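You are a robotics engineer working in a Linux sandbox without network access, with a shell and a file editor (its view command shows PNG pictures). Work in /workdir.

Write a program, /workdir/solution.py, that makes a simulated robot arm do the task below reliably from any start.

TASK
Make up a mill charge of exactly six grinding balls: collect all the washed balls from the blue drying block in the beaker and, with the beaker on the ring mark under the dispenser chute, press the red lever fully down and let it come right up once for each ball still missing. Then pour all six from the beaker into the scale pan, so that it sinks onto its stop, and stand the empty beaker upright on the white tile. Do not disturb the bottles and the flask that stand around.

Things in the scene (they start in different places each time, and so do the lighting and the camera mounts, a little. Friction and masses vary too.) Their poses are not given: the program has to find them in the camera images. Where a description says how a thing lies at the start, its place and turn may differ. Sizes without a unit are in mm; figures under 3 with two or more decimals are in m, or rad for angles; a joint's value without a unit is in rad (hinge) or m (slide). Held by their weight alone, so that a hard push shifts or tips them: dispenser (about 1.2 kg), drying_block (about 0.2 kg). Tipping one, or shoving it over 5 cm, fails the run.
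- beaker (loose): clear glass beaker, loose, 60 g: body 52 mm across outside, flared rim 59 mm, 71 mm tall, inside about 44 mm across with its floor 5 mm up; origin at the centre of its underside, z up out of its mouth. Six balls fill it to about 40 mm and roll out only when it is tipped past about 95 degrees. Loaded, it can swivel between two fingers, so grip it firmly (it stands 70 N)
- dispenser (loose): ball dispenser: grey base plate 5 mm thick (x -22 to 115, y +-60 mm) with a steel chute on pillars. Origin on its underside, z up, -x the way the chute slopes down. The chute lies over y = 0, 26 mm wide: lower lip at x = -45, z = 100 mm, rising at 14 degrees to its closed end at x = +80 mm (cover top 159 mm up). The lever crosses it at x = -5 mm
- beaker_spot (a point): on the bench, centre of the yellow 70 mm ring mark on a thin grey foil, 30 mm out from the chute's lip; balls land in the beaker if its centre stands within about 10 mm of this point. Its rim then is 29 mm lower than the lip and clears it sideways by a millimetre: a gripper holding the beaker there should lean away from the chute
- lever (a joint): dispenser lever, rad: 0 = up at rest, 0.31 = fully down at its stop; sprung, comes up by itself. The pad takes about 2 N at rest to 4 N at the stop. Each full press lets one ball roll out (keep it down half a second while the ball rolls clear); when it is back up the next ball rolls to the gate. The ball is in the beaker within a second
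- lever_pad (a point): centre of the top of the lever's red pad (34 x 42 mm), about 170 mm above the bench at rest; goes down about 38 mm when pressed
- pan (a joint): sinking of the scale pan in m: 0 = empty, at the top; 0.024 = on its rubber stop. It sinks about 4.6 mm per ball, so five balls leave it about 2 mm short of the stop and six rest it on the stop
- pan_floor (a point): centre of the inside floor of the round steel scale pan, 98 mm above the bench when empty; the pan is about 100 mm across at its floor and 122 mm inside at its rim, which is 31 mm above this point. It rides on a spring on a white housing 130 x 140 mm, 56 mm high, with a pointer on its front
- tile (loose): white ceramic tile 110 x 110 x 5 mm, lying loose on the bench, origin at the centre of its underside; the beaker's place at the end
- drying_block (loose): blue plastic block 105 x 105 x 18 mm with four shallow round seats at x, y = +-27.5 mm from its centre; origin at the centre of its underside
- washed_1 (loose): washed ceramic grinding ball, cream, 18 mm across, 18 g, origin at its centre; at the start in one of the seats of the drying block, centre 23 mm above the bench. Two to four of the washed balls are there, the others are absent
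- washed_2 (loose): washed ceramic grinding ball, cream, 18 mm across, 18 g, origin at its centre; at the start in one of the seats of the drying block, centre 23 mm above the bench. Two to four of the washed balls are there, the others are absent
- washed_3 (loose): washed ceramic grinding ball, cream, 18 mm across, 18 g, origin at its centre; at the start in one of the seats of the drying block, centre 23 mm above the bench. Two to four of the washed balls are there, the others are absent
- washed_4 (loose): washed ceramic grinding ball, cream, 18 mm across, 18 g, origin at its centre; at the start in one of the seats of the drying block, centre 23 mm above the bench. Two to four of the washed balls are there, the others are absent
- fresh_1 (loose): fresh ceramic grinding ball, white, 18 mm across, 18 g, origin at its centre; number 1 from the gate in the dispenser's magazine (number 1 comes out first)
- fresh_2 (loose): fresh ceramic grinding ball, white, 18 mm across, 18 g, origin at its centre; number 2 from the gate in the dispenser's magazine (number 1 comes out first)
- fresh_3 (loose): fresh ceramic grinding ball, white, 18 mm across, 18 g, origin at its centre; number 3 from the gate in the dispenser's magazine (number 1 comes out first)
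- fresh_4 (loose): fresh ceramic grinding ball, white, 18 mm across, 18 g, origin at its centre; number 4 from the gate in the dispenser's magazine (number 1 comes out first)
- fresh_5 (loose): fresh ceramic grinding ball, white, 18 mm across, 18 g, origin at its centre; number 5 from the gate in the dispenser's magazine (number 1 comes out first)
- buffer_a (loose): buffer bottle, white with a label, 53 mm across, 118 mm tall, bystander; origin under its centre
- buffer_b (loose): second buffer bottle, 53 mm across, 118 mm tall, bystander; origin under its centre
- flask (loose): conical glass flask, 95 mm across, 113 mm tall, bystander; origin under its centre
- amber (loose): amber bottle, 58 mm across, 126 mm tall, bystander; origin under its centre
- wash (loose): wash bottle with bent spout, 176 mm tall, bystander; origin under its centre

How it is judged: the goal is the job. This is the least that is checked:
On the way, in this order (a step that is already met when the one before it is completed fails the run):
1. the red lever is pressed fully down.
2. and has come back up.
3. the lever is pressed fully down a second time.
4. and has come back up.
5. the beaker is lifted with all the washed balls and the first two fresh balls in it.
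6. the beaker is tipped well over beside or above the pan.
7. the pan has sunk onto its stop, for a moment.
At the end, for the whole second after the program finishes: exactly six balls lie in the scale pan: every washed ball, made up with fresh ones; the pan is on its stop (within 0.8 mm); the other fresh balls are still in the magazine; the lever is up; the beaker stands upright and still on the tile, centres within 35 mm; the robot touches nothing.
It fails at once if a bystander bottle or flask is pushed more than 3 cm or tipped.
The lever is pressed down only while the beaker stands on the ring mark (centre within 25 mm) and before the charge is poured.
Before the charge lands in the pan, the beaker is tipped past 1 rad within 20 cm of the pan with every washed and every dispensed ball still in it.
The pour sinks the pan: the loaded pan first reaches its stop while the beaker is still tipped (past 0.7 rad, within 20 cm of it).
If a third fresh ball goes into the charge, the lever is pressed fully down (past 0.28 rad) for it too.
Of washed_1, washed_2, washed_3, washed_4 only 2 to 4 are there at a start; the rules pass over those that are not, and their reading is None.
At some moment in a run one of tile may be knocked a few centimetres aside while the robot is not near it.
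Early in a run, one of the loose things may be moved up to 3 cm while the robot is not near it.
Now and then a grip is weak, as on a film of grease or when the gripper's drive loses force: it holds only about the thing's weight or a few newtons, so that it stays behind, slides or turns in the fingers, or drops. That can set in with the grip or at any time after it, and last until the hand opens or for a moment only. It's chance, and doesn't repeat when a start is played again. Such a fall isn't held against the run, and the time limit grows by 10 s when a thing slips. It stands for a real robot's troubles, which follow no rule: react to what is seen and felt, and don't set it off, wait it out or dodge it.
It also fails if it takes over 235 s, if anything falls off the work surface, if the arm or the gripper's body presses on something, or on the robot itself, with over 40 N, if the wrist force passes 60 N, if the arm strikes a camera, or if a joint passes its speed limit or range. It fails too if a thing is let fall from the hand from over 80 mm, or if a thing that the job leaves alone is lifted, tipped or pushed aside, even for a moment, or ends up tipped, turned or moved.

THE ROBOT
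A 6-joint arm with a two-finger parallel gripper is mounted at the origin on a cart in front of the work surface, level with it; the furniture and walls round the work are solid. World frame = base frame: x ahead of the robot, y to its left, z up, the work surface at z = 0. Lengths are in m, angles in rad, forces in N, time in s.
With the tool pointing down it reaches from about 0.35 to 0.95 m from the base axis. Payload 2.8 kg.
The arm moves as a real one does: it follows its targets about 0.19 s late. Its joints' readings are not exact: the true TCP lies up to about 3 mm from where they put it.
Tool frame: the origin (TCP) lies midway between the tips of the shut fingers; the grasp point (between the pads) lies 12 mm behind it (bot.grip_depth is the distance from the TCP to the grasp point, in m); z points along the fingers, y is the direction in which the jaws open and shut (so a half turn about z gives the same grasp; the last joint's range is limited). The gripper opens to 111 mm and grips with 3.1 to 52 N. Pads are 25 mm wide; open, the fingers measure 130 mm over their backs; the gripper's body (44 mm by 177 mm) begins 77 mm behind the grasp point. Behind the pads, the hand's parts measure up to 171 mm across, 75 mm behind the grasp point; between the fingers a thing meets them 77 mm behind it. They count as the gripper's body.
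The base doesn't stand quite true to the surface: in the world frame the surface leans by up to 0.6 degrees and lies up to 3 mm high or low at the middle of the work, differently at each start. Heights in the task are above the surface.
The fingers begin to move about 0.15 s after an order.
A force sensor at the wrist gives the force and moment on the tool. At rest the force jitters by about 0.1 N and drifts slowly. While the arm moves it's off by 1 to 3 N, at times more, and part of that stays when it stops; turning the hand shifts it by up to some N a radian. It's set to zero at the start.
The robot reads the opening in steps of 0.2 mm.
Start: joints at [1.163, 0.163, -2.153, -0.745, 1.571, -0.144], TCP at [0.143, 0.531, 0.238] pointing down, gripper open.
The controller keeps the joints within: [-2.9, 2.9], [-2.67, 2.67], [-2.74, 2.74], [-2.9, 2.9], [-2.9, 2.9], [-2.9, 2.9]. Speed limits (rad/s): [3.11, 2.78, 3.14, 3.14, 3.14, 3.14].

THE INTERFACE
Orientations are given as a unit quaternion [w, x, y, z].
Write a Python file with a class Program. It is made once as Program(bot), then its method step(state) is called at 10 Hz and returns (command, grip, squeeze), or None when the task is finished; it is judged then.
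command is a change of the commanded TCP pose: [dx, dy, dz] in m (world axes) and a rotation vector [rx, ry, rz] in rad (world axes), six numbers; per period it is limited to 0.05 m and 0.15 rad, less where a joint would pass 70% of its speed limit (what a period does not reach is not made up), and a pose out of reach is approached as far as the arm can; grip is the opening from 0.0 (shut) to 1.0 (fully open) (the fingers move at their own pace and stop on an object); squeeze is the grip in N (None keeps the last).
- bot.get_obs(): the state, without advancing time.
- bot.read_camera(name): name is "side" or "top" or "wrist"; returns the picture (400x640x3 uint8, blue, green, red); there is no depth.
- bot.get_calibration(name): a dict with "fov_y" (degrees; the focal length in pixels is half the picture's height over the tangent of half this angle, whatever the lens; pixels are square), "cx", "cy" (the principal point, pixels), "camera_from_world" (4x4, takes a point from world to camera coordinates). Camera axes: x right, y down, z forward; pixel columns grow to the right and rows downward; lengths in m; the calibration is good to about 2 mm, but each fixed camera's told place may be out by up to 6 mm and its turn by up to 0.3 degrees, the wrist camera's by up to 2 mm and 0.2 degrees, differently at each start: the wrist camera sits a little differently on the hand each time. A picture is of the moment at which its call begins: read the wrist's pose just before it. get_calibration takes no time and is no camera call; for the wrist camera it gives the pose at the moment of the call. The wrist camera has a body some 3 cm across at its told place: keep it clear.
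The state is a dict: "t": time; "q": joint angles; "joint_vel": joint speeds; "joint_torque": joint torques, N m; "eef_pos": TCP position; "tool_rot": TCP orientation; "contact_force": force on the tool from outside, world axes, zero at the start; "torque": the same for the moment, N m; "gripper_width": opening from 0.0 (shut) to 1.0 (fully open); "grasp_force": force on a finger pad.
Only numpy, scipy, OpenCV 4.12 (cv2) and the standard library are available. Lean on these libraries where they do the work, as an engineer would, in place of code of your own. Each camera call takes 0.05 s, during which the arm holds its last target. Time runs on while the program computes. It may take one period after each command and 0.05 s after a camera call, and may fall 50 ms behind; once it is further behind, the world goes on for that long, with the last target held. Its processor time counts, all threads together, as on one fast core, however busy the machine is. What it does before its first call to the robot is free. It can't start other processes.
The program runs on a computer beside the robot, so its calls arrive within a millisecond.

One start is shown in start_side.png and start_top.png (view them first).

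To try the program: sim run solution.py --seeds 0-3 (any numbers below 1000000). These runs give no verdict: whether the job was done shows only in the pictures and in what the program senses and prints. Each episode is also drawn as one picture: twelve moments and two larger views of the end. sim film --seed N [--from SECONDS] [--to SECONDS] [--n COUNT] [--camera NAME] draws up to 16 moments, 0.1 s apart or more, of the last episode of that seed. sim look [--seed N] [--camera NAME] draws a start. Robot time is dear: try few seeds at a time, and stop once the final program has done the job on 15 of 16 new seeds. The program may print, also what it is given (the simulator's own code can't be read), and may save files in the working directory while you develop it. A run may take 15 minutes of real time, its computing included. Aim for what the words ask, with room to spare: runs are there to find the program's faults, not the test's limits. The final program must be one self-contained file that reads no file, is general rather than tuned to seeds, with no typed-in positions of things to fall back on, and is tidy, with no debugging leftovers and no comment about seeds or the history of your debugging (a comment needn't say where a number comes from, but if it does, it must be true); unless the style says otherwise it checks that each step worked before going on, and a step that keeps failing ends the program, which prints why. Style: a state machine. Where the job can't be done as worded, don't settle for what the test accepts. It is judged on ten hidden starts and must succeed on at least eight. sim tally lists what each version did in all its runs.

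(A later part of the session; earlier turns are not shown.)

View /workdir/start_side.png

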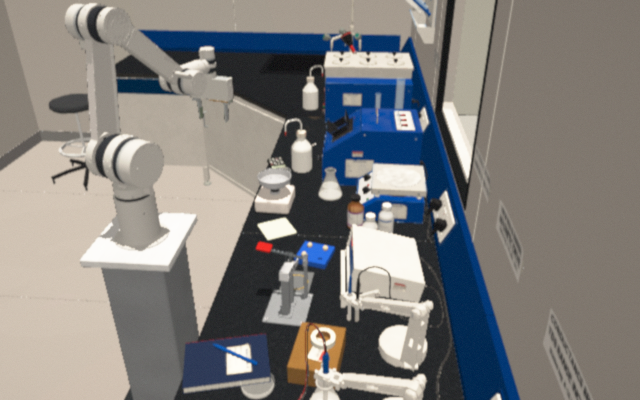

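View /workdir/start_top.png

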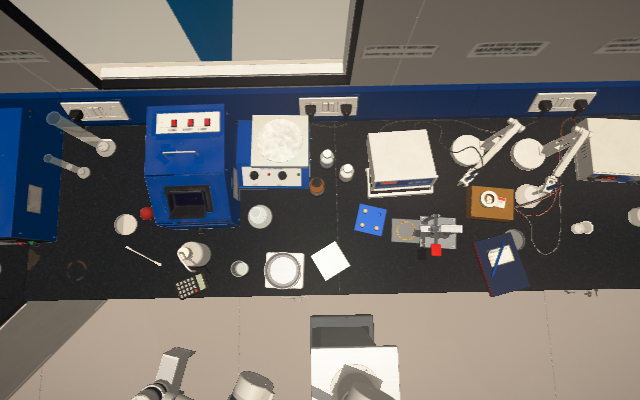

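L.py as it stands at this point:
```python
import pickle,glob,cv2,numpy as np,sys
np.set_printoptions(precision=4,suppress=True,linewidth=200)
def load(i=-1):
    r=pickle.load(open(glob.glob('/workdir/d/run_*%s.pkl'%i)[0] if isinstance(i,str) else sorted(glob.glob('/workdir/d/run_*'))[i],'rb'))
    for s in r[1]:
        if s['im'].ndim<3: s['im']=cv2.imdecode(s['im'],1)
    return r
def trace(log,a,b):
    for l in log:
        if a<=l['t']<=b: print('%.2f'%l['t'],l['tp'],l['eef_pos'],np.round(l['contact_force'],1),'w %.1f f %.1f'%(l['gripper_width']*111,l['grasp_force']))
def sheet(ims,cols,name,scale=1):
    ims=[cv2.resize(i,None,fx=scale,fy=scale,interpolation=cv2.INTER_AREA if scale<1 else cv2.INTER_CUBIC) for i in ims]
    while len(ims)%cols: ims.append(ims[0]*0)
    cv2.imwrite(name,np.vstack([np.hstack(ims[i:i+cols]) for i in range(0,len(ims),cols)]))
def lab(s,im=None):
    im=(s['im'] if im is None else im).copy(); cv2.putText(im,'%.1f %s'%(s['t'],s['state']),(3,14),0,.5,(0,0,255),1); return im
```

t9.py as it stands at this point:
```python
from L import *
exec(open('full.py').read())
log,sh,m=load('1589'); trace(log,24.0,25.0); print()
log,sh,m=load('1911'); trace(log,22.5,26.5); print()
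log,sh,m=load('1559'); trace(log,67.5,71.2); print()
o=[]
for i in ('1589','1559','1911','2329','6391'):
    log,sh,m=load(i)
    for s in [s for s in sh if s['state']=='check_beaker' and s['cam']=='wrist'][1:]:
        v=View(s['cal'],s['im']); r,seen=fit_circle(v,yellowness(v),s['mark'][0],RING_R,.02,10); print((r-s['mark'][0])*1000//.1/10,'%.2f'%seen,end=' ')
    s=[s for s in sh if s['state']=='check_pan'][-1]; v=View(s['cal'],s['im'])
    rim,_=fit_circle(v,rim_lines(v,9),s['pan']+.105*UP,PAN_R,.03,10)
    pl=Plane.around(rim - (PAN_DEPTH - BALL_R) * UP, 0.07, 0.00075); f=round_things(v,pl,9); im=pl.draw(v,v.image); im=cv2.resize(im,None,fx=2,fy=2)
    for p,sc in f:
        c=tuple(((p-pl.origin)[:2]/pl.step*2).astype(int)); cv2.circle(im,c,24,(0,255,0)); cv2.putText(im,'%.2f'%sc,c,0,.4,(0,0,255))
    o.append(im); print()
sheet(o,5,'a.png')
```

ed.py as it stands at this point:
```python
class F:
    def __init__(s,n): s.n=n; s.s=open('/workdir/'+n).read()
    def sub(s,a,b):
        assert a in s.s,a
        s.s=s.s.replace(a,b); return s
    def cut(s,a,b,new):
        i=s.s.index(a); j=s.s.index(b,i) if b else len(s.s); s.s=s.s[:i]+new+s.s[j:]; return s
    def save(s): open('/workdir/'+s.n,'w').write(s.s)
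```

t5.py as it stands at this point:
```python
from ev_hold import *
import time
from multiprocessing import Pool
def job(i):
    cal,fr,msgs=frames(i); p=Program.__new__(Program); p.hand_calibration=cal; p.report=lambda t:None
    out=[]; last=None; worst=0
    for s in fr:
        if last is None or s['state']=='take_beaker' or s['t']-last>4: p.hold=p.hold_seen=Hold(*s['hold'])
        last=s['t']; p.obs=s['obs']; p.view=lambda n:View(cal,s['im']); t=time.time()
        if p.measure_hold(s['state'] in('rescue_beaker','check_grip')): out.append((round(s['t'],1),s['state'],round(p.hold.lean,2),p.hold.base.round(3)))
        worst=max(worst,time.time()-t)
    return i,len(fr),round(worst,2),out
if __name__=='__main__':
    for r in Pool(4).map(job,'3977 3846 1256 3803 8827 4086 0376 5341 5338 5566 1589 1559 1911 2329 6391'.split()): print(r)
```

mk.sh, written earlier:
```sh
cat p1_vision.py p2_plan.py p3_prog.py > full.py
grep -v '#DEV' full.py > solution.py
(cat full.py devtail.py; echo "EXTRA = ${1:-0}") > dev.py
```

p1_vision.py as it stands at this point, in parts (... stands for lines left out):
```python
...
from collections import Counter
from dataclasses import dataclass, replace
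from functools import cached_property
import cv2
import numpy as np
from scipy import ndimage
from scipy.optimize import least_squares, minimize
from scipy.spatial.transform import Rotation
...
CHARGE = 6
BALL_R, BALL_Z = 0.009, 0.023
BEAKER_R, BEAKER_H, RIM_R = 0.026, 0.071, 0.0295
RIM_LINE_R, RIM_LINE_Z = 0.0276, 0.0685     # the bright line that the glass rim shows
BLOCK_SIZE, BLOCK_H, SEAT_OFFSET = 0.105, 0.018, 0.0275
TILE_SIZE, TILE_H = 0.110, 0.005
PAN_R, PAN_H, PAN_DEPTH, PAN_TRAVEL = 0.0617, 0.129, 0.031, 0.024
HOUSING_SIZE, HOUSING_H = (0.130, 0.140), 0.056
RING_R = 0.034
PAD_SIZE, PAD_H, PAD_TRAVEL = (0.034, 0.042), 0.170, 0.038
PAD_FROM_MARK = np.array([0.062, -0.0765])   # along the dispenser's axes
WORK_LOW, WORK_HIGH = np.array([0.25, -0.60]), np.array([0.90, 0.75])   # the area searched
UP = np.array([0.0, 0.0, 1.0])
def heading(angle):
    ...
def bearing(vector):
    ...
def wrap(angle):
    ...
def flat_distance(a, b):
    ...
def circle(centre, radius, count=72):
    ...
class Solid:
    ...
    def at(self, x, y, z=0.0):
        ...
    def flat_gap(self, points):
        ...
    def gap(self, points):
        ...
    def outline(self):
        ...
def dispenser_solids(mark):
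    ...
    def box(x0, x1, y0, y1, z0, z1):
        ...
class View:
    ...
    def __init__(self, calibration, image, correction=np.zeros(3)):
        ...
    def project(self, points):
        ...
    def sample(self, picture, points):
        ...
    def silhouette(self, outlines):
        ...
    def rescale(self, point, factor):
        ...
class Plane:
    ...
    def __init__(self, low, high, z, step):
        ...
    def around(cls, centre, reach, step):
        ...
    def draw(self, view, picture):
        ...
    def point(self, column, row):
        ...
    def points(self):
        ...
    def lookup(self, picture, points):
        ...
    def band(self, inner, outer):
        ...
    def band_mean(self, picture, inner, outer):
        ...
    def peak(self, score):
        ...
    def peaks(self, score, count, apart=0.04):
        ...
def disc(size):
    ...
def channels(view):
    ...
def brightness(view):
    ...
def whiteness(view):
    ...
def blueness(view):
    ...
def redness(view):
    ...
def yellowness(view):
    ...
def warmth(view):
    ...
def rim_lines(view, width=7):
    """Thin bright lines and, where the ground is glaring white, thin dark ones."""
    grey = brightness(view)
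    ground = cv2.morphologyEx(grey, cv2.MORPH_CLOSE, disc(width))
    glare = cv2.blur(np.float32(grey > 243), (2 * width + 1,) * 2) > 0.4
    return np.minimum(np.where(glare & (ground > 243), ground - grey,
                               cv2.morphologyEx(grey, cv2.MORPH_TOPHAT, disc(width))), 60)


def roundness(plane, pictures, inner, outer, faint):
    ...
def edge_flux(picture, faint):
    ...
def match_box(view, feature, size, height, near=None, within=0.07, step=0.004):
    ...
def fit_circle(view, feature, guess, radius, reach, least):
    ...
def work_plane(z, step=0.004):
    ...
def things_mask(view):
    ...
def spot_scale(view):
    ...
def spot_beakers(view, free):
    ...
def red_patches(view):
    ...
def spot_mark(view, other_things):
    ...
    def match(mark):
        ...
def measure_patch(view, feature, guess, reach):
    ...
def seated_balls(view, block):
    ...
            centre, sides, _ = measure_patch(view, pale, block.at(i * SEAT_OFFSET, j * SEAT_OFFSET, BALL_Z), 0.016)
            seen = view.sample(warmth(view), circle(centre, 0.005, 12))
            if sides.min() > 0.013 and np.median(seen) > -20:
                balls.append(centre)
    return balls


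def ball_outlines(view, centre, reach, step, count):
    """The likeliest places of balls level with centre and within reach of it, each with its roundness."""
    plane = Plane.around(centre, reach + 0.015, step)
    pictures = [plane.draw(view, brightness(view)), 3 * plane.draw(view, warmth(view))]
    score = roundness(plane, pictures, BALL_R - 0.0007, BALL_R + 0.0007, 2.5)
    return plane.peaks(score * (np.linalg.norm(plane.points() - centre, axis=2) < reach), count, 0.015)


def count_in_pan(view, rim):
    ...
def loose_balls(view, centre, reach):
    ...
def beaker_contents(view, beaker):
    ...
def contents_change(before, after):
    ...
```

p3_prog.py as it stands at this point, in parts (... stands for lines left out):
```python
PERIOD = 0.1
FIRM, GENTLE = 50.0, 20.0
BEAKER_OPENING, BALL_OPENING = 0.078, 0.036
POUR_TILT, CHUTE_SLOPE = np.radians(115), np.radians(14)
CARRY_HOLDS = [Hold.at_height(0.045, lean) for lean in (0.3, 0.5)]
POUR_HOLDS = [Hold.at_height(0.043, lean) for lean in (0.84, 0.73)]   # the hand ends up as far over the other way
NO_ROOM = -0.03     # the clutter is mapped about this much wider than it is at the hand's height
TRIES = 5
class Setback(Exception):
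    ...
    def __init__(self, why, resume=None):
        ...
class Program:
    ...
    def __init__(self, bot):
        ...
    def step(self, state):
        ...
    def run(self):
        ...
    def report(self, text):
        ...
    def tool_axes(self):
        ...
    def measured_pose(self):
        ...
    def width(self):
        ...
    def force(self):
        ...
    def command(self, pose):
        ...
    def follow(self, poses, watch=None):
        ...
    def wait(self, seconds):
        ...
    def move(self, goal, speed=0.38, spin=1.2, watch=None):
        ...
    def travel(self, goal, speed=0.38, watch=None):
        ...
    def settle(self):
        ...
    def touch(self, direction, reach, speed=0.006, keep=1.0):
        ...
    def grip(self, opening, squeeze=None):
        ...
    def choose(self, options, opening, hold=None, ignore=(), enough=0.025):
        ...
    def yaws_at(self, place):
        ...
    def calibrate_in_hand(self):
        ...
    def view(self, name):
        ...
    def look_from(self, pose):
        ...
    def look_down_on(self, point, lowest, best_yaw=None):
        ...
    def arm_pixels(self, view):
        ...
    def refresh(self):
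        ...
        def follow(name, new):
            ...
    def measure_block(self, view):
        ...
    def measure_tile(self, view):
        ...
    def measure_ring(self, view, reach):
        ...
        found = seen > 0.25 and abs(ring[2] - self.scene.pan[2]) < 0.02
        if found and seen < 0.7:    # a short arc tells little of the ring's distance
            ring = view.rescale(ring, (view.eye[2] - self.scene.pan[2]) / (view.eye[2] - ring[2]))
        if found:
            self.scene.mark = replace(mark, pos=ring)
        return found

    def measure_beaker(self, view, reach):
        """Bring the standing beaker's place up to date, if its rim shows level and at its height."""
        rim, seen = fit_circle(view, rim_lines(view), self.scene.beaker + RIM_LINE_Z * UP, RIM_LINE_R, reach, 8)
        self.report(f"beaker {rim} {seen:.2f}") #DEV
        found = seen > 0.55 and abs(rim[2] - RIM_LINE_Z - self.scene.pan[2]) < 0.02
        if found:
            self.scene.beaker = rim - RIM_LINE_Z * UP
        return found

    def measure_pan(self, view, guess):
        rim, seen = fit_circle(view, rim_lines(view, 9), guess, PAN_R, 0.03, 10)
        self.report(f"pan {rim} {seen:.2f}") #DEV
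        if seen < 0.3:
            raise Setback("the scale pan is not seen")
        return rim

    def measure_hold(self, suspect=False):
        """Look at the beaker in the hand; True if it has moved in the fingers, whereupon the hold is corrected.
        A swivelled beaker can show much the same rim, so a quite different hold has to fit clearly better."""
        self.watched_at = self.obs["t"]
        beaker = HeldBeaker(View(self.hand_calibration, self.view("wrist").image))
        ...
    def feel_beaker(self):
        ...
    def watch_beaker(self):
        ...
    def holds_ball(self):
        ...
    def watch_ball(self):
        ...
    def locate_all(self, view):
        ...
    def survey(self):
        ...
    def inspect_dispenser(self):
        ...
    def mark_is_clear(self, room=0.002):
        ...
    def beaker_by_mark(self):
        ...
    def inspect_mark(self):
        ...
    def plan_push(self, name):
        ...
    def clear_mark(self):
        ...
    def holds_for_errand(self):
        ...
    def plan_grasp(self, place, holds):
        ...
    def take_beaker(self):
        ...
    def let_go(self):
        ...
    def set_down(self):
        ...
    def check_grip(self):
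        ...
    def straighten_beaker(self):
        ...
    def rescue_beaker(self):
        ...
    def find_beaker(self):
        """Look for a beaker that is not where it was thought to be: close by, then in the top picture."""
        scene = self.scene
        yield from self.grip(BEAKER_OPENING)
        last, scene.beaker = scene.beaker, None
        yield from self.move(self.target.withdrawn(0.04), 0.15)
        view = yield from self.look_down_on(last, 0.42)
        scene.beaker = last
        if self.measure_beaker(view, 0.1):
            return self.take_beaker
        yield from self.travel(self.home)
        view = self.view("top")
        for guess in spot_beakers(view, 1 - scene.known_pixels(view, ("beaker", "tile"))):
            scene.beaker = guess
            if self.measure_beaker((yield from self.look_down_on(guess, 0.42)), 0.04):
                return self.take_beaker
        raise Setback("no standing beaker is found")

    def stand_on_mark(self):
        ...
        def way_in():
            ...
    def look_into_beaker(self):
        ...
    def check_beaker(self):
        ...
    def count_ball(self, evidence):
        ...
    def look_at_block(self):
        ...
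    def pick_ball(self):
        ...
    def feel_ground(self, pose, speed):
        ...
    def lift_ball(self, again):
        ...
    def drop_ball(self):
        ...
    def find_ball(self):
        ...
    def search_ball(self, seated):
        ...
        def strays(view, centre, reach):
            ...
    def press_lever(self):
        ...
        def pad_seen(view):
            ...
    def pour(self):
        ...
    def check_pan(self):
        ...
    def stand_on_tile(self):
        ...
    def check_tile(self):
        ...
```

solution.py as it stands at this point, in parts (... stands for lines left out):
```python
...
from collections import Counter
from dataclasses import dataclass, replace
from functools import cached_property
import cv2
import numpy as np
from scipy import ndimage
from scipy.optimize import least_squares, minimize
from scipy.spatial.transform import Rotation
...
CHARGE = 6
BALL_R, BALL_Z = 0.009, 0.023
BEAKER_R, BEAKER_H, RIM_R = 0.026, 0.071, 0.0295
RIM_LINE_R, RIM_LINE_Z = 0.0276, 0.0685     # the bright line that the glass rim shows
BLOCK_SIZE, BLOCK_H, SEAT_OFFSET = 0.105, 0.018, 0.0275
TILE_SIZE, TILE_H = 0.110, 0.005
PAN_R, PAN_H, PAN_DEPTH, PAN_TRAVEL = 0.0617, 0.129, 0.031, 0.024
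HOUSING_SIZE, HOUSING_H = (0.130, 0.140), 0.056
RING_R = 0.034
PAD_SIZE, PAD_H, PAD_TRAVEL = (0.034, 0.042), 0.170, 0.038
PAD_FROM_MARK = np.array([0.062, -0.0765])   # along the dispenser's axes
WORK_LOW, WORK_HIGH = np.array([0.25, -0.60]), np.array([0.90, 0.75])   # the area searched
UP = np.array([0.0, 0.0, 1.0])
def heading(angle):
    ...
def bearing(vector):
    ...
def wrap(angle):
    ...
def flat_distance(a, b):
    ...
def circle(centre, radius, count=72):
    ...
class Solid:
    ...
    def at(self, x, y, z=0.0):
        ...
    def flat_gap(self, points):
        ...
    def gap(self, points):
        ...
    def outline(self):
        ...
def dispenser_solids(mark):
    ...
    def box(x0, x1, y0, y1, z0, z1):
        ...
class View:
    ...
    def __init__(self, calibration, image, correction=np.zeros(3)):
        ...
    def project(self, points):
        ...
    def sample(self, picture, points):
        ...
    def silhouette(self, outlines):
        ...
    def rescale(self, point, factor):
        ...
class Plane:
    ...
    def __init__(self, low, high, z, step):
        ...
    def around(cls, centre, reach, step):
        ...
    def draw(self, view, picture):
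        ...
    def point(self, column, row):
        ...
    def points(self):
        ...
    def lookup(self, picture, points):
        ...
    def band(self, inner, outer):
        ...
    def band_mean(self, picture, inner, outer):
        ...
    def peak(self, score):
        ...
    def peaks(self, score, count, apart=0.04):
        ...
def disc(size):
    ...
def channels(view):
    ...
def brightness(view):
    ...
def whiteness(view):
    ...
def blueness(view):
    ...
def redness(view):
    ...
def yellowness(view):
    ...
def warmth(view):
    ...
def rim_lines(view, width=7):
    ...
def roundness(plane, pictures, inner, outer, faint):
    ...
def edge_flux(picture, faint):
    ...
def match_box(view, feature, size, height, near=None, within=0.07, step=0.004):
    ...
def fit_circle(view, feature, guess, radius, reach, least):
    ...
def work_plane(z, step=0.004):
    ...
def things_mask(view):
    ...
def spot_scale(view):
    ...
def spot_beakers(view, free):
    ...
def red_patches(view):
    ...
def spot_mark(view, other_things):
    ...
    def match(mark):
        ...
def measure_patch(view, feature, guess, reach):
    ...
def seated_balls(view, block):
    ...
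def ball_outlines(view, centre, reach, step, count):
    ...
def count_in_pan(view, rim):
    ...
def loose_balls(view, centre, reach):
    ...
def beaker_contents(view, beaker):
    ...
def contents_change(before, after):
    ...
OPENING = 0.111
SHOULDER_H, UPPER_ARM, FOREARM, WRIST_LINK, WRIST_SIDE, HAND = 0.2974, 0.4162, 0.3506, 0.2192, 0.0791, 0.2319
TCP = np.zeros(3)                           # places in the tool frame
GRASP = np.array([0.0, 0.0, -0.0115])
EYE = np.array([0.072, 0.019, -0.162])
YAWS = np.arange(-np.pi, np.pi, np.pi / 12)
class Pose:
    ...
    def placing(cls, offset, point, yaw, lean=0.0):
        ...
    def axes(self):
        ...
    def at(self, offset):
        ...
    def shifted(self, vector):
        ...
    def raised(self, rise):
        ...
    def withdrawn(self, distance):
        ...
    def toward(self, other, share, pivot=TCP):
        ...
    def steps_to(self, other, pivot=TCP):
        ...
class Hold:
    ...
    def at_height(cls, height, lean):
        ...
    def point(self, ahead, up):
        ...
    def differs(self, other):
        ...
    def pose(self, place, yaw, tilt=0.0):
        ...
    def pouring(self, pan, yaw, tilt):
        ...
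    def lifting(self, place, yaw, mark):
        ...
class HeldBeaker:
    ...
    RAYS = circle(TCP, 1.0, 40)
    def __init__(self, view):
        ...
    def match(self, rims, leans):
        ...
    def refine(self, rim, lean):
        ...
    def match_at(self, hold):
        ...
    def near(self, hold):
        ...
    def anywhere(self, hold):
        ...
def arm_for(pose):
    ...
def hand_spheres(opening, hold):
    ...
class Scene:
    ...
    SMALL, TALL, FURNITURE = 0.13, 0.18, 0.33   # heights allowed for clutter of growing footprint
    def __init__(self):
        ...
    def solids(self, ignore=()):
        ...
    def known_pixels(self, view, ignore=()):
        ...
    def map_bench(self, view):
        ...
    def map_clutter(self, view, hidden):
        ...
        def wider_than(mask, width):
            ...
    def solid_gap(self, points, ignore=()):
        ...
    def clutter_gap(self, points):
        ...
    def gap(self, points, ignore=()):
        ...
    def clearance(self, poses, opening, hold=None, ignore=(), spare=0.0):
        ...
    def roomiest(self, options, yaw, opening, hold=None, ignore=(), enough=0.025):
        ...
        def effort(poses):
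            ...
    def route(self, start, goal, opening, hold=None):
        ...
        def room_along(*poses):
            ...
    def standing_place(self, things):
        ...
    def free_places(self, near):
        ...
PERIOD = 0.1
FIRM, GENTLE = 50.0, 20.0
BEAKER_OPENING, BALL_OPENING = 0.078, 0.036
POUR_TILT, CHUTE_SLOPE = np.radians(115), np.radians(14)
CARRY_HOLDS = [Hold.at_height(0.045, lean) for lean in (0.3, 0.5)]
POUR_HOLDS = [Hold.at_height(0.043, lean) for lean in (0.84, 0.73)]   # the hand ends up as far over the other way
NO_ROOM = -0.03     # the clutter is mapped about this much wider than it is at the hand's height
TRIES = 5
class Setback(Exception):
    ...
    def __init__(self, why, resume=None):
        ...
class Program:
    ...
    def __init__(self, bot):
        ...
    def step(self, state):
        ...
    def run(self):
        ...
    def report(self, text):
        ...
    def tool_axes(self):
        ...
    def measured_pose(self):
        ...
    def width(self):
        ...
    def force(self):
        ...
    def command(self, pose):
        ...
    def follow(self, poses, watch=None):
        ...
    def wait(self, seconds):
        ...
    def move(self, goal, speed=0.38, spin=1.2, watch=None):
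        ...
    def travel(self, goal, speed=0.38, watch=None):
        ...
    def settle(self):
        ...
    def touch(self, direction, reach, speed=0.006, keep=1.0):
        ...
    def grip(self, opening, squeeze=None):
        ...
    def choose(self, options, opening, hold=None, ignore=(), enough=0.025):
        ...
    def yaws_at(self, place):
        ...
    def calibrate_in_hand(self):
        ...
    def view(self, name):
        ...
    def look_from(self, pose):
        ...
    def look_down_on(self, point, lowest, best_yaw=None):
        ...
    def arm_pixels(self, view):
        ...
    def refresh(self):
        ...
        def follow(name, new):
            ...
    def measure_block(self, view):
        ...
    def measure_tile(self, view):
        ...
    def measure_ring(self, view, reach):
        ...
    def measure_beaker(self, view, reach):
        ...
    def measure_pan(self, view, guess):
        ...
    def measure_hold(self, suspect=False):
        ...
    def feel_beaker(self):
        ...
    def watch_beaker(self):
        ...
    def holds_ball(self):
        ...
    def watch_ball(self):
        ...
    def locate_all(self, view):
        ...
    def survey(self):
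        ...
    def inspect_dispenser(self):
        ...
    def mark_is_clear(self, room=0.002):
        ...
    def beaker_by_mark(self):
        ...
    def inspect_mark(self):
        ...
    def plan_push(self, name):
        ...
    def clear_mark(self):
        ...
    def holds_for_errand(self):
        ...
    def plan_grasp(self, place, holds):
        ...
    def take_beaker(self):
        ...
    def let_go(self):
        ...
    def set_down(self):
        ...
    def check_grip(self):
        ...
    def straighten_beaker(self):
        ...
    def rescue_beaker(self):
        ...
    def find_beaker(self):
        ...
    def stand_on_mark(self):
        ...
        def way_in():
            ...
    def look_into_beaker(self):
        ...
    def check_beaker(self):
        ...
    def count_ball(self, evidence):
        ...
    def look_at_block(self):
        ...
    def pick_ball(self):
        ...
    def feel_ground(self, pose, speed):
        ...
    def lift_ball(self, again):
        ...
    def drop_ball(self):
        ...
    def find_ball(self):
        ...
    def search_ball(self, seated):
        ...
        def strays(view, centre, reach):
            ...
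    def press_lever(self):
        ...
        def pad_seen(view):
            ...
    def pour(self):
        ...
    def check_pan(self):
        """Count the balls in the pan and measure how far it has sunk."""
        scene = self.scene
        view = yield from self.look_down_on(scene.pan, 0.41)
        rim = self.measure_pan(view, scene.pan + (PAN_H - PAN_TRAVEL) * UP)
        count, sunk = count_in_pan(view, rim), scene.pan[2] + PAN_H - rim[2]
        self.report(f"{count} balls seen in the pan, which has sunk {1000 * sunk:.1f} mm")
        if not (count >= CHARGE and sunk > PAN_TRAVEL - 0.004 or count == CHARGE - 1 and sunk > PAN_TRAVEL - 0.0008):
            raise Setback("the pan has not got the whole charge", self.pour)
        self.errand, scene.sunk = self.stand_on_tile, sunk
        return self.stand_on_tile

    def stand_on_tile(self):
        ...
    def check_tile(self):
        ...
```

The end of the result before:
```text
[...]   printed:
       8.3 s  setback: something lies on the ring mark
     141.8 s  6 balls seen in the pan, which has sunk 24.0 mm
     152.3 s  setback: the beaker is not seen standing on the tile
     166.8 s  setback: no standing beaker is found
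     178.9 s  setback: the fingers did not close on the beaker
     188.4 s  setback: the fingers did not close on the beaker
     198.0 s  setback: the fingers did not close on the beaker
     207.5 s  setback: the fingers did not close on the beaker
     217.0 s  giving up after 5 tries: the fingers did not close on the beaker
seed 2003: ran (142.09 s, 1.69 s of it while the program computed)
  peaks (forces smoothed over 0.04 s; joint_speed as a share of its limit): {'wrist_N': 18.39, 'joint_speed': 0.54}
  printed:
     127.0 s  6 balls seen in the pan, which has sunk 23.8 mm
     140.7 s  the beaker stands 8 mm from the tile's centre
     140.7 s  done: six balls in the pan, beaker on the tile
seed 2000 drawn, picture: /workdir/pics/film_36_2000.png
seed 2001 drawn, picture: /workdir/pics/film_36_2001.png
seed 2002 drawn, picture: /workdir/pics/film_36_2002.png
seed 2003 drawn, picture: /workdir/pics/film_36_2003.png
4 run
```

```bash
cd /workdir && grep -A80 'seed 2002: ran' f1.txt | sed -n '40,75p'; sim film --seed 2002 --from 141 --to 156 --n 12 --camera wrist
```

View /workdir/pics/film_36_2002.png

```text
     152.3 s  setback: the beaker is not seen standing on the tile
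     152.3 s  find_beaker
     166.8 s  setback: no standing beaker is found
     166.8 s  find_beaker
     168.7 s  take_beaker
     178.9 s  setback: the fingers did not close on the beaker
     178.9 s  take_beaker
     188.4 s  setback: the fingers did not close on the beaker
     188.4 s  take_beaker
     198.0 s  setback: the fingers did not close on the beaker
     198.0 s  take_beaker
     207.5 s  setback: the fingers did not close on the beaker
     207.5 s  take_beaker
     217.0 s  giving up after 5 tries: the fingers did not close on the beaker
seed 2003: ran (142.09 s, 1.69 s of it while the program computed)
  peaks (forces smoothed over 0.04 s; joint_speed as a share of its limit): {'wrist_N': 18.39, 'joint_speed': 0.54}
  printed:
       0.0 s  survey
       3.8 s  inspect_dispenser
       6.6 s  inspect_mark
       6.6 s  take_beaker
      13.6 s  stand_on_mark
      24.9 s  check_beaker
      26.4 s  pick_ball
      33.3 s  drop_ball
      37.3 s  check_beaker
      39.2 s  ball 1 is in the beaker (seen)
      39.2 s  pick_ball
      44.0 s  drop_ball
      48.2 s  check_beaker
      50.1 s  ball 2 is in the beaker (seen)
      50.1 s  pick_ball
      55.1 s  drop_ball
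      59.5 s  check_beaker
      61.4 s  ball 3 is in the beaker (seen)
      61.4 s  press_lever
picture: /workdir/pics/part_5_2002.png
```

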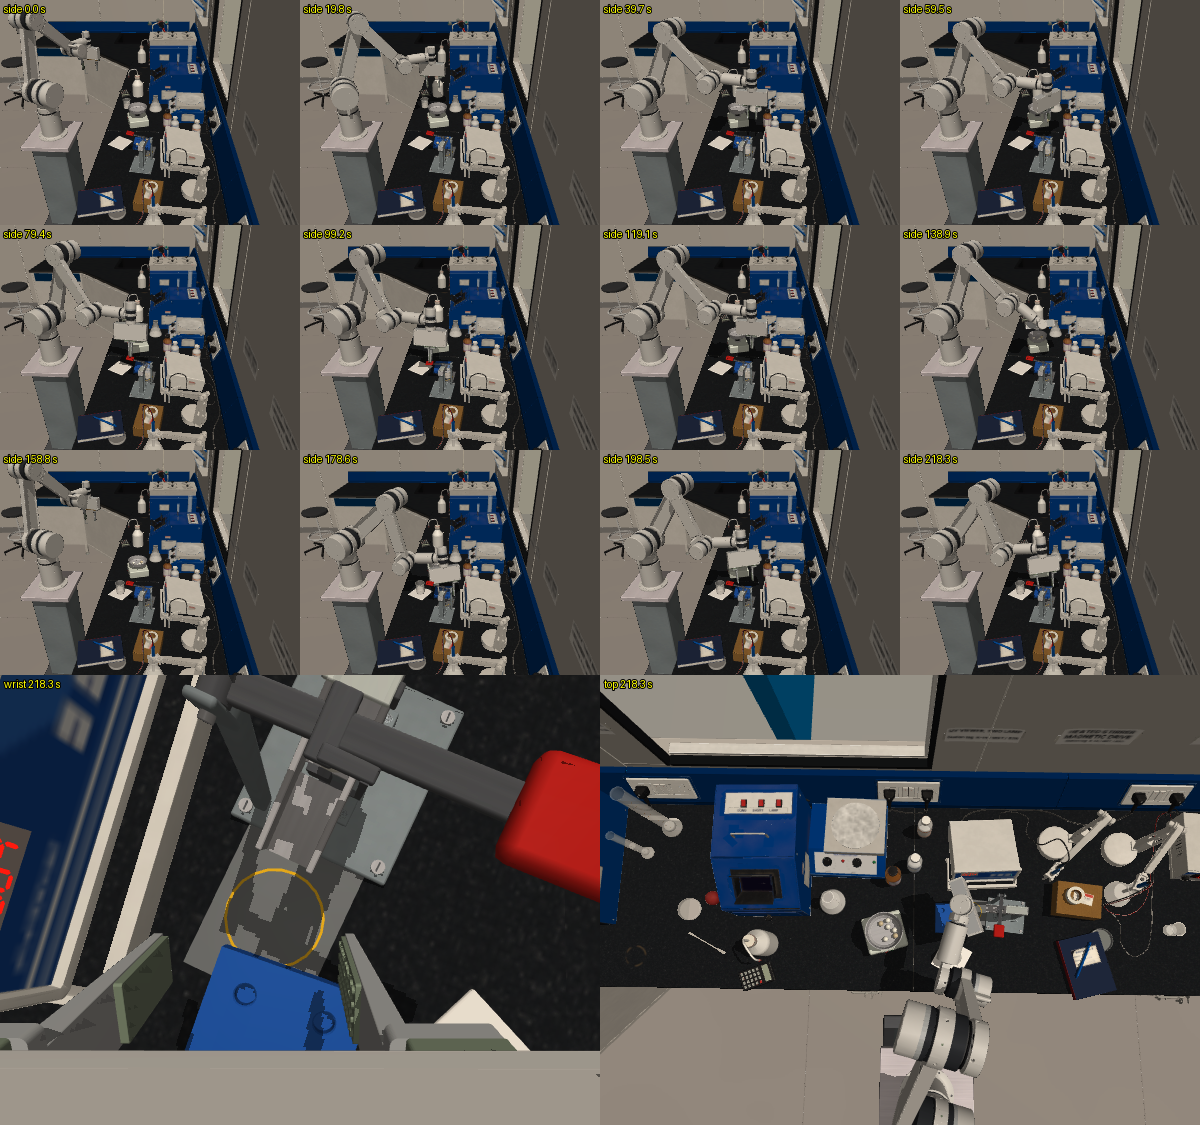

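View /workdir/pics/part_5_2002.png

```bash
cd /workdir && cat > t9.py <<'E'
from L import *
from full import *
import os
ims=[];D=[]
for f in sorted(glob.glob('d/run_*'))[-26:]:
    try: log,shots,msgs=load(f[-8:-4])
    except Exception as e: continue
    ss=[s for s in shots if s['state']=='check_tile' and s['cam']=='wrist' and s.get('beaker') is not None][:2]
    r=[]
    for s in ss:
        v=View(s['cal'],s['im']); rim,seen=fit_circle(v,rim_lines(v),s['beaker']+RIM_LINE_Z*UP,RIM_LINE_R,0.02,8); r.append((round(seen,2).item() if seen else 0,round(rim[2],3).item()))
        c=np.clip(v.project(s['beaker']+.04*UP).astype(int),[90,90],[550,310]); ims.append(s['im'][c[1]-90:c[1]+90,c[0]-90:c[0]+90]); D.append(s)
    if r: print(f[-8:-4],r)
pickle.dump(D,open('tile_shots.pk','wb'))
sheet(ims,8,'t.png',1.3)
E
python t9.py
```

View /workdir/t.png

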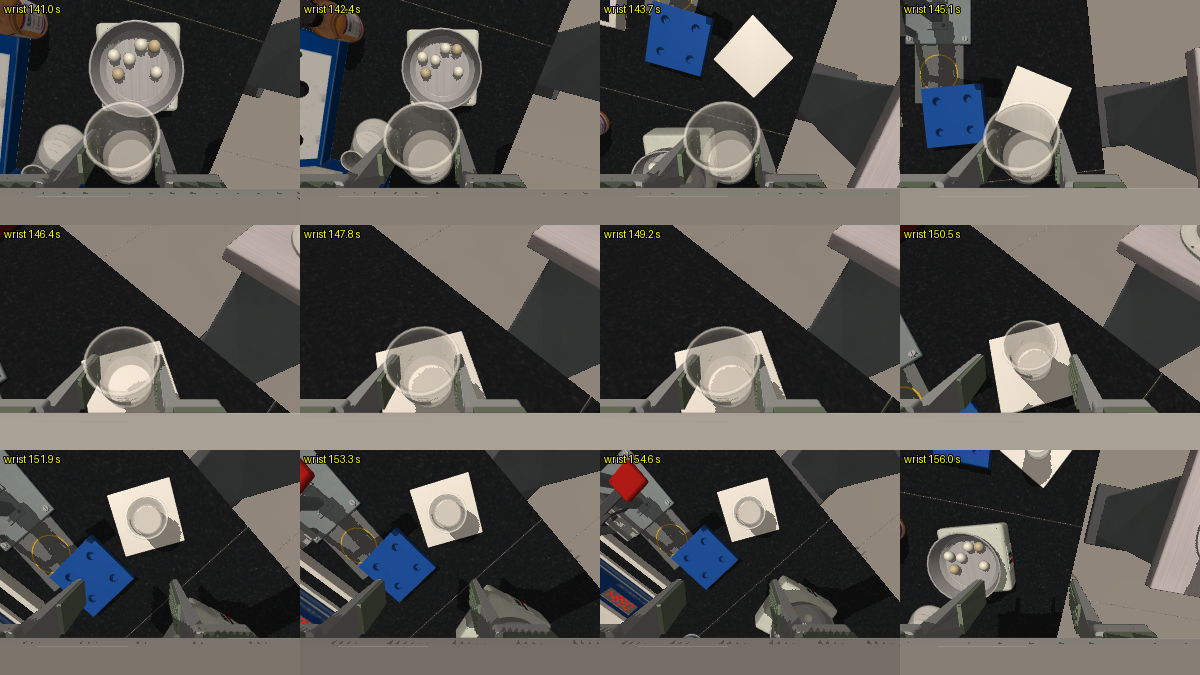

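```text
6391 [(0.83, 0.077), (0.64, 0.082)]
1559 [(0.74, 0.072), (0.38, 0.058)]
1589 [(0.89, 0.075), (0.54, 0.077)]
1911 [(1.0, 0.074), (0.76, 0.076)]
2329 [(0.86, 0.076), (0.14, 0.063)]
5338 [(0.96, 0.077), (0.93, 0.079)]
5566 [(0.76, 0.073), (0.47, 0.07)]
3803 [(0.88, 0.07), (0.82, 0.074)]
8827 [(0.88, 0.072), (0.53, 0.082)]
4086 [(0.76, 0.073), (0.44, 0.075)]
0376 [(0.81, 0.076), (0.57, 0.075)]
9289 [(0.79, 0.075), (0.72, 0.077)]
9302 [(0.88, 0.078), (0.83, 0.081)]
8765 [(0.93, 0.072), (0.62, 0.072)]
8959 [(0.92, 0.072), (0.31, 0.061)]
8985 [(0.92, 0.078), (0.75, 0.079)]
```

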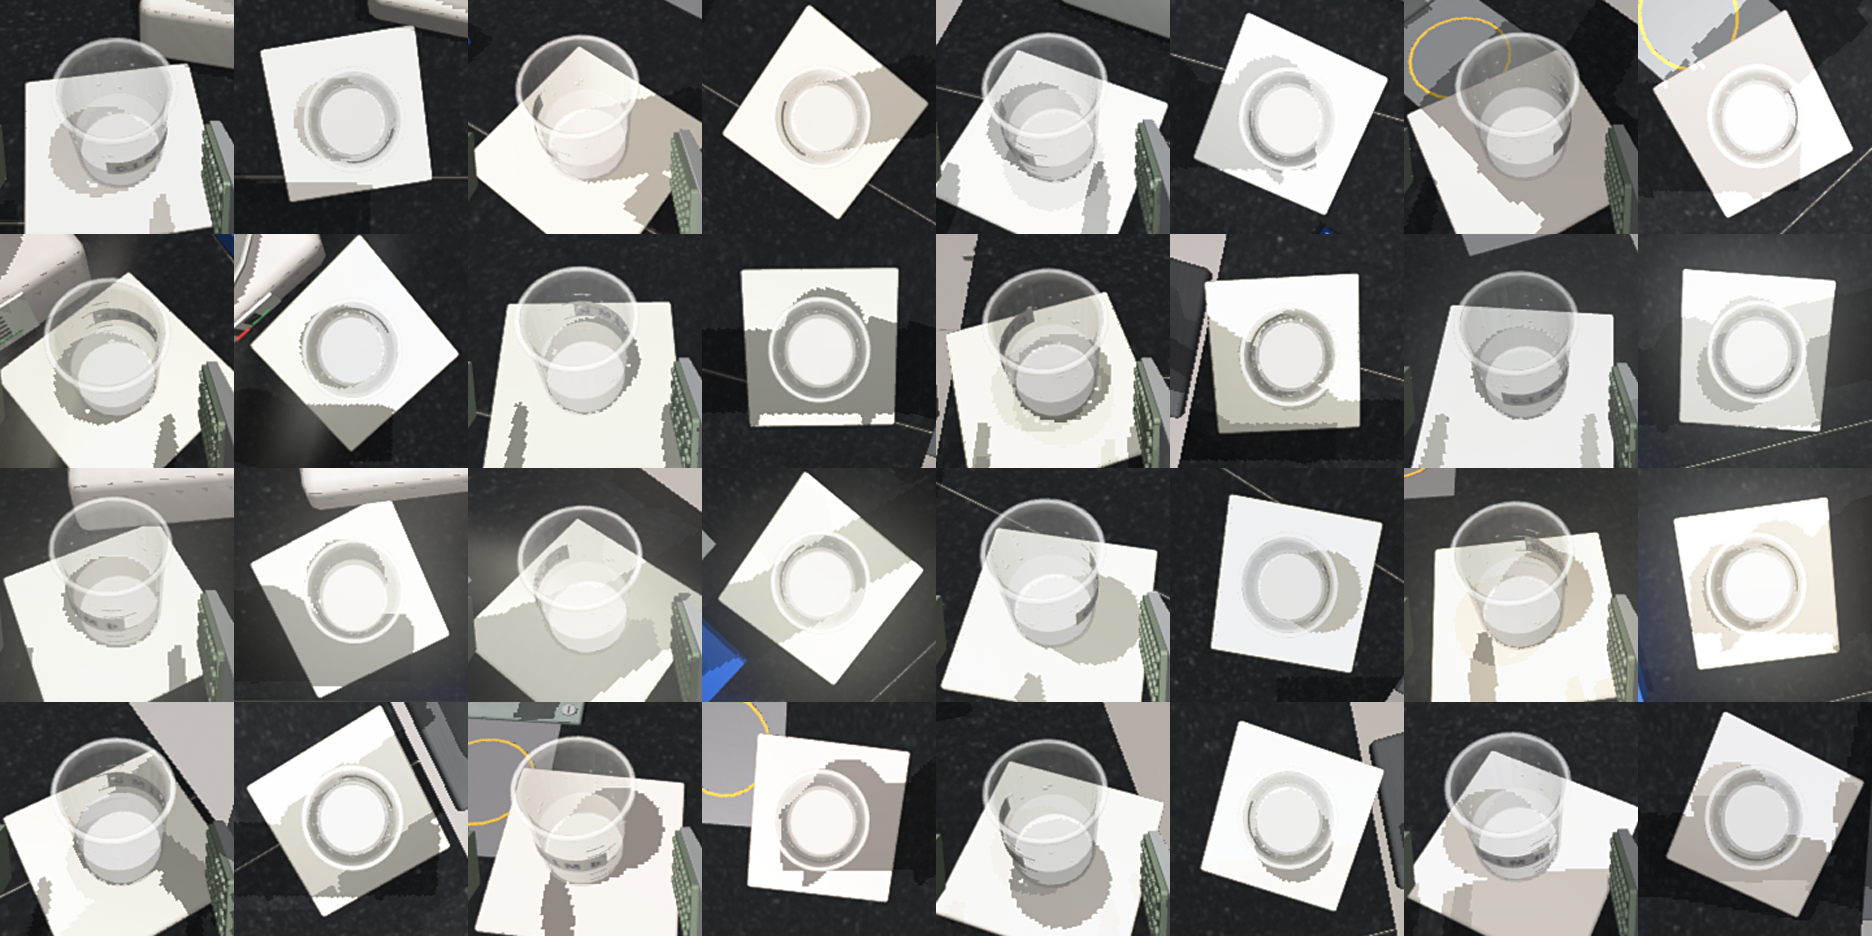

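```bash
cd /workdir && cat > t10.py <<'E'
from L import *
import full
from full import *
D=pickle.load(open('tile_shots.pk','rb'))
def rnd(v,c,reach=0.03):
    plane=Plane.around(c+RIM_LINE_Z*UP,reach+0.035,0.001)
    pic=[plane.draw(v,brightness(v))]
    m=np.linalg.norm((plane.points()-c)[...,:2],axis=2)<reach
    return [plane.peak(roundness(plane,pic,a,b,f)*m) for a,b,f in((0.016,0.030,1.0),(0.016,0.030,2),(0.017,0.024,1.5))]
for s in D[1::2]:
    v=View(s['cal'],s['im']); c=s['beaker']; print([(round(float(sc),2),((p-c)[:2]*1000).round().tolist()) for p,sc in rnd(v,c)])
print('neg')
for i in '3803 8827 4086 0376 9289 9302 8765 8959 8985 9232 1256'.split():
    log,shots,msgs=load(i)
    for s in shots:
        if s['cam']=='wrist' and (s['state']=='inspect_mark' and s['t']<9):
            v=View(s['cal'],s['im']); print(i,[round(float(sc),2) for p,sc in rnd(v,s['tile'])])
        if s['cam']=='wrist' and s['state']=='find_beaker' and i=='1256':
            v=View(s['cal'],s['im']); print(i,'lying?',[round(float(sc),2) for p,sc in rnd(v,s['beaker'] if s['beaker'] is not None else s['tile'],0.1)])
print('min channel')
def rl(view,width=7):
    b=full.brightness; full.brightness=lambda v:v.image.min(2).astype(np.float32)
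    r=full.rim_lines(view,width); full.brightness=b; return r
for i in '3977 3846 3803 8827 4086 0376 9289 9302 8765 8959 8985'.split():
    log,shots,msgs=load(i); R=[]
    for s in shots:
        if s['cam']=='wrist' and s['state'] in('check_beaker','take_beaker') and not s['hold']:
            v=View(s['cal'],s['im']); a=[fit_circle(v,f(v),s['beaker']+RIM_LINE_Z*UP,RIM_LINE_R,0.04,8) for f in (rim_lines,rl)]
            R.append((a[0][1],a[1][1],*(1000*(a[1][0]-a[0][0]))))
    R=np.array(R); print(i,R[:,:2].min(0),np.abs(R[:,2:]).max(0).round(1))
E
python t10.py
```

```text
[(0.75, [0.0, -2.0]), (0.69, [0.0, -2.0]), (0.73, [-1.0, -3.0])]
[(0.74, [-2.0, 0.0]), (0.67, [-2.0, 0.0]), (0.73, [-3.0, 1.0])]
[(0.76, [0.0, -2.0]), (0.7, [0.0, -2.0]), (0.73, [2.0, -1.0])]
[(0.79, [1.0, 0.0]), (0.71, [0.0, 0.0]), (0.76, [0.0, 0.0])]
[(0.74, [1.0, 0.0]), (0.67, [1.0, 0.0]), (0.74, [0.0, -2.0])]
[(0.87, [-1.0, 0.0]), (0.84, [-1.0, 0.0]), (0.84, [-2.0, 0.0])]
[(0.77, [1.0, -3.0]), (0.74, [1.0, -3.0]), (0.76, [2.0, -1.0])]
[(0.85, [0.0, 1.0]), (0.8, [0.0, 1.0]), (0.8, [0.0, 1.0])]
[(0.76, [1.0, -6.0]), (0.7, [1.0, -6.0]), (0.78, [2.0, -8.0])]
[(0.69, [0.0, -1.0]), (0.61, [-1.0, -1.0]), (0.7, [1.0, 0.0])]
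[(0.77, [-1.0, 0.0]), (0.7, [-1.0, 0.0]), (0.74, [-1.0, 0.0])]
[(0.79, [-1.0, 1.0]), (0.72, [-1.0, 1.0]), (0.79, [-3.0, 1.0])]
[(0.85, [-1.0, 0.0]), (0.82, [-1.0, 0.0]), (0.82, [-1.0, -2.0])]
[(0.82, [-2.0, 1.0]), (0.77, [-2.0, 1.0]), (0.81, [-2.0, 2.0])]
[(0.75, [0.0, 1.0]), (0.68, [0.0, 1.0]), (0.72, [0.0, -2.0])]
[(0.81, [0.0, 0.0]), (0.77, [0.0, 0.0]), (0.78, [-2.0, -1.0])]
neg
3803 [0.17, 0.15, 0.28]
4086 [0.24, 0.21, 0.25]
8765 [0.19, 0.18, 0.21]
8959 [0.14, 0.13, 0.14]
8985 [0.19, 0.17, 0.32]
9232 [0.19, 0.18, 0.21]
1256 lying? [0.27, 0.25, 0.38]
1256 lying? [0.2, 0.19, 0.26]
1256 lying? [0.46, 0.42, 0.5]
1256 lying? [0.32, 0.29, 0.46]
1256 lying? [0.26, 0.22, 0.25]
1256 lying? [0.21, 0.2, 0.26]
1256 lying? [0.46, 0.42, 0.5]
1256 lying? [0.33, 0.29, 0.46]
1256 lying? [0.26, 0.23, 0.26]
1256 lying? [0.21, 0.2, 0.25]
1256 lying? [0.22, 0.21, 0.27]
1256 lying? [0.47, 0.43, 0.52]
1256 lying? [0.07, 0.06, 0.11]
1256 lying? [0.21, 0.2, 0.26]
1256 lying? [0.46, 0.42, 0.51]
1256 lying? [0.32, 0.29, 0.46]
1256 lying? [0.25, 0.23, 0.25]
1256 lying? [0.21, 0.2, 0.26]
1256 lying? [0.46, 0.42, 0.5]
1256 lying? [0.32, 0.29, 0.46]
min channel
3977 [1. 1.] [0.1 0.1 0.3]
3846 [0.9028 0.9583] [0.3 0.1 1.1]
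3803 [0.9861 1.    ] [0.2 0.1 1.6]
8827 [0.7222 0.9583] [0.1 0.1 1.4]
4086 [1. 1.] [0.1 0.1 0.5]
0376 [0.9444 0.9722] [0.1 0.1 0.7]
9289 [1. 1.] [0.1 0.1 0.3]
9302 [0.9861 0.9861] [0.3 0.3 1.5]
8765 [1. 1.] [0.  0.  0.1]
8959 [0.9583 0.9861] [0.2 0.1 1. ]
8985 [0.9861 0.9861] [0.  0.1 2.3]
```

```bash
cd /workdir && cp full.py old_full.py && python - <<'E'
from ed import F
F('p1_vision.py').sub('''    """Thin bright lines and, where the ground is glaring white, thin dark ones."""
    grey = brightness(view)
''','''    """Thin white lines and, where the ground is glaring white, thin dark ones."""
    grey = np.float32(view.image.min(2))
''').sub('''def ball_outlines(''','''def beaker_outlines(view, guess, reach):
    """Seen from straight above, a standing beaker's floor, wall and rim make rings: its place, and how round."""
    plane = Plane.around(guess + RIM_LINE_Z * UP, reach + 0.035, 0.001)
    score = roundness(plane, [plane.draw(view, brightness(view))], 0.016, RIM_R, 1.0)
    rim, score = plane.peak(score * (np.linalg.norm((plane.points() - guess)[..., :2], axis=2) < reach))
    return rim - RIM_LINE_Z * UP, score


def ball_outlines(''').save()
F('p3_prog.py').cut('    def measure_beaker(','    def measure_pan','''    def measure_beaker(self, view, reach):
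        """Bring the standing beaker's place up to date, if its rim shows level and at its height.
        On the white tile the rim hardly shows, so there its round outlines count too."""
        scene = self.scene
        rim, seen = fit_circle(view, rim_lines(view), scene.beaker + RIM_LINE_Z * UP, RIM_LINE_R, reach, 8)
        self.report(f"beaker {rim} {seen:.2f}") #DEV
        if seen > 0.55 and abs(rim[2] - RIM_LINE_Z - scene.pan[2]) < 0.02:
            scene.beaker = rim - RIM_LINE_Z * UP
            return True
        place, score = beaker_outlines(view, scene.beaker * [1, 1, 0] + (scene.pan[2] + TILE_H) * UP, reach)
        found = score > 0.58 and scene.tile.flat_gap(place) < 0
        if found:
            scene.beaker = place
        return found

''').sub('''        raise Setback("no standing beaker is found")''','''        scene.beaker = last
        raise Setback("no standing beaker is found")''').save()
E
sh mk.sh; python t5.py; cat > t11.py <<'E'
from L import *
import full,old_full
from full import *
for i in '3977 3846 3803 8827 4086 0376 9289 9302 8765 8959 8985 5338 5566 1589'.split():
    log,shots,msgs=load(i); r=[]
    for st,dz in (('survey',0),('check_pan',.024)):
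        ss=[s for s in shots if s['cam']=='wrist' and s['state']==st]
        if not ss: continue
        s=ss[-1]; v=View(s['cal'],s['im'])
        r.append([fit_circle(v,m.rim_lines(v,9),s['pan']+(PAN_H-dz)*UP,PAN_R,0.03,10) for m in(old_full,full)])
    print(i,[[round(float(x[1]),2) for x in a] for a in r],[round(1000*float(r[0][k][0][2]-r[-1][k][0][2]),1) for k in(0,1)])
E
python t11.py
```

```text
('3977', 94, 0.08, [])
('3846', 108, 0.08, [])
('1256', 50, 0.07, [])
('3803', 55, 0.08, [(120.7, 'pour', np.float64(0.93), array([-0.038,  0.   ,  0.018]))])
('8827', 52, 0.02, [])
('4086', 46, 0.08, [])
('0376', 46, 0.02, [])
('5341', 24, 0.07, [(127.2, 'rescue_beaker', np.float64(-0.18), array([ 0.032, -0.   ,  0.033]))])
('5338', 60, 0.07, [])
('5566', 69, 0.07, [(62.8, 'take_beaker', np.float64(0.38), array([-0.022, -0.002,  0.037])), (152.8, 'rescue_beaker', np.float64(0.3), array([-0.001, -0.001,  0.038]))])
('1589', 54, 0.08, [])
('1559', 46, 0.02, [])
('1911', 44, 0.08, [])
('2329', 47, 0.02, [])
('6391', 52, 0.02, [])
3977 [[0.9, 0.92]] [0.0, 0.0]
3846 [[0.9, 0.94]] [0.0, 0.0]
3803 [[0.88, 0.89], [0.83, 0.83]] [24.1, 24.1]
8827 [[0.78, 0.79], [0.69, 0.69]] [24.1, 24.0]
4086 [[0.93, 0.93], [0.78, 0.79]] [23.9, 23.9]
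0376 [[0.94, 0.94], [0.81, 0.82]] [23.8, 23.8]
9289 [[0.9, 0.92], [0.81, 0.81]] [23.7, 23.8]
9302 [[0.88, 0.9], [0.75, 0.75]] [23.7, 23.7]
8765 [[0.88, 0.9], [0.72, 0.72]] [23.9, 23.9]
8959 [[0.9, 0.94], [0.83, 0.88]] [24.0, 24.0]
8985 [[0.86, 0.86], [0.76, 0.76]] [23.8, 23.8]
5338 [[0.83, 0.85], [0.76, 0.76]] [24.0, 24.1]
5566 [[0.86, 0.89], [0.81, 0.83]] [23.8, 23.6]
1589 [[0.96, 0.97], [0.79, 0.81]] [24.1, 24.1]
```

```bash
cd /workdir && python - <<'E'
from ed import F
F('p3_prog.py').sub('''        if not (count >= CHARGE and sunk > PAN_TRAVEL - 0.004 or count == CHARGE - 1 and sunk > PAN_TRAVEL - 0.0008):
''','''        if sunk < PAN_TRAVEL - (0.004 if count >= CHARGE else 0.0008):     # only a full charge reaches the stop
''').save()
E
sh mk.sh; python -m pyflakes solution.py; awk 'length>120' solution.py; cat > fb.sh <<'E'
grep -vE '^ +[0-9.]+ s  [a-z_]+$|printed:' $1 | grep -v 'is in the beaker (seen)' | sed 's/(forces.*limit)//' | cut -c1-170
E
sim run solution.py --seeds 2002,3000,3001,3002 > f2.txt 2>&1; sh fb.sh f2.txt
```

```text
seed 2002: ran (153.67 s, 1.57 s of it while the program computed)
  peaks : {'wrist_N': 16.14, 'joint_speed': 0.4}
       8.3 s  setback: something lies on the ring mark
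     141.3 s  6 balls seen in the pan, which has sunk 24.0 mm
     152.2 s  the beaker stands 6 mm from the tile's centre
     152.2 s  done: six balls in the pan, beaker on the tile
seed 3000: ran (136.97 s, 1.48 s of it while the program computed)
  peaks : {'wrist_N': 15.35, 'joint_speed': 0.47}
       7.1 s  the tile has moved
     120.5 s  6 balls seen in the pan, which has sunk 24.0 mm
     135.6 s  the beaker stands 1 mm from the tile's centre
     135.6 s  done: six balls in the pan, beaker on the tile
seed 3001: ran (138.87 s, 1.52 s of it while the program computed)
  peaks : {'wrist_N': 15.93, 'joint_speed': 0.39}
      47.1 s  setback: the grip on the ball did not hold
     126.2 s  6 balls seen in the pan, which has sunk 23.9 mm
     126.2 s  the tile has moved
     137.5 s  the beaker stands 3 mm from the tile's centre
     137.5 s  done: six balls in the pan, beaker on the tile
seed 3002: ran (142.92 s, 1.52 s of it while the program computed)
  peaks : {'wrist_N': 13.55, 'joint_speed': 0.47}
      42.2 s  the tile has moved
     129.3 s  6 balls seen in the pan, which has sunk 24.1 mm
     141.5 s  the beaker stands 3 mm from the tile's centre
     141.5 s  done: six balls in the pan, beaker on the tile
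seed 2002 drawn, picture: /workdir/pics/film_40_2002.png
seed 3000 drawn, picture: /workdir/pics/film_40_3000.png
seed 3001 drawn, picture: /workdir/pics/film_40_3001.png
seed 3002 drawn, picture: /workdir/pics/film_40_3002.png
4 run
```

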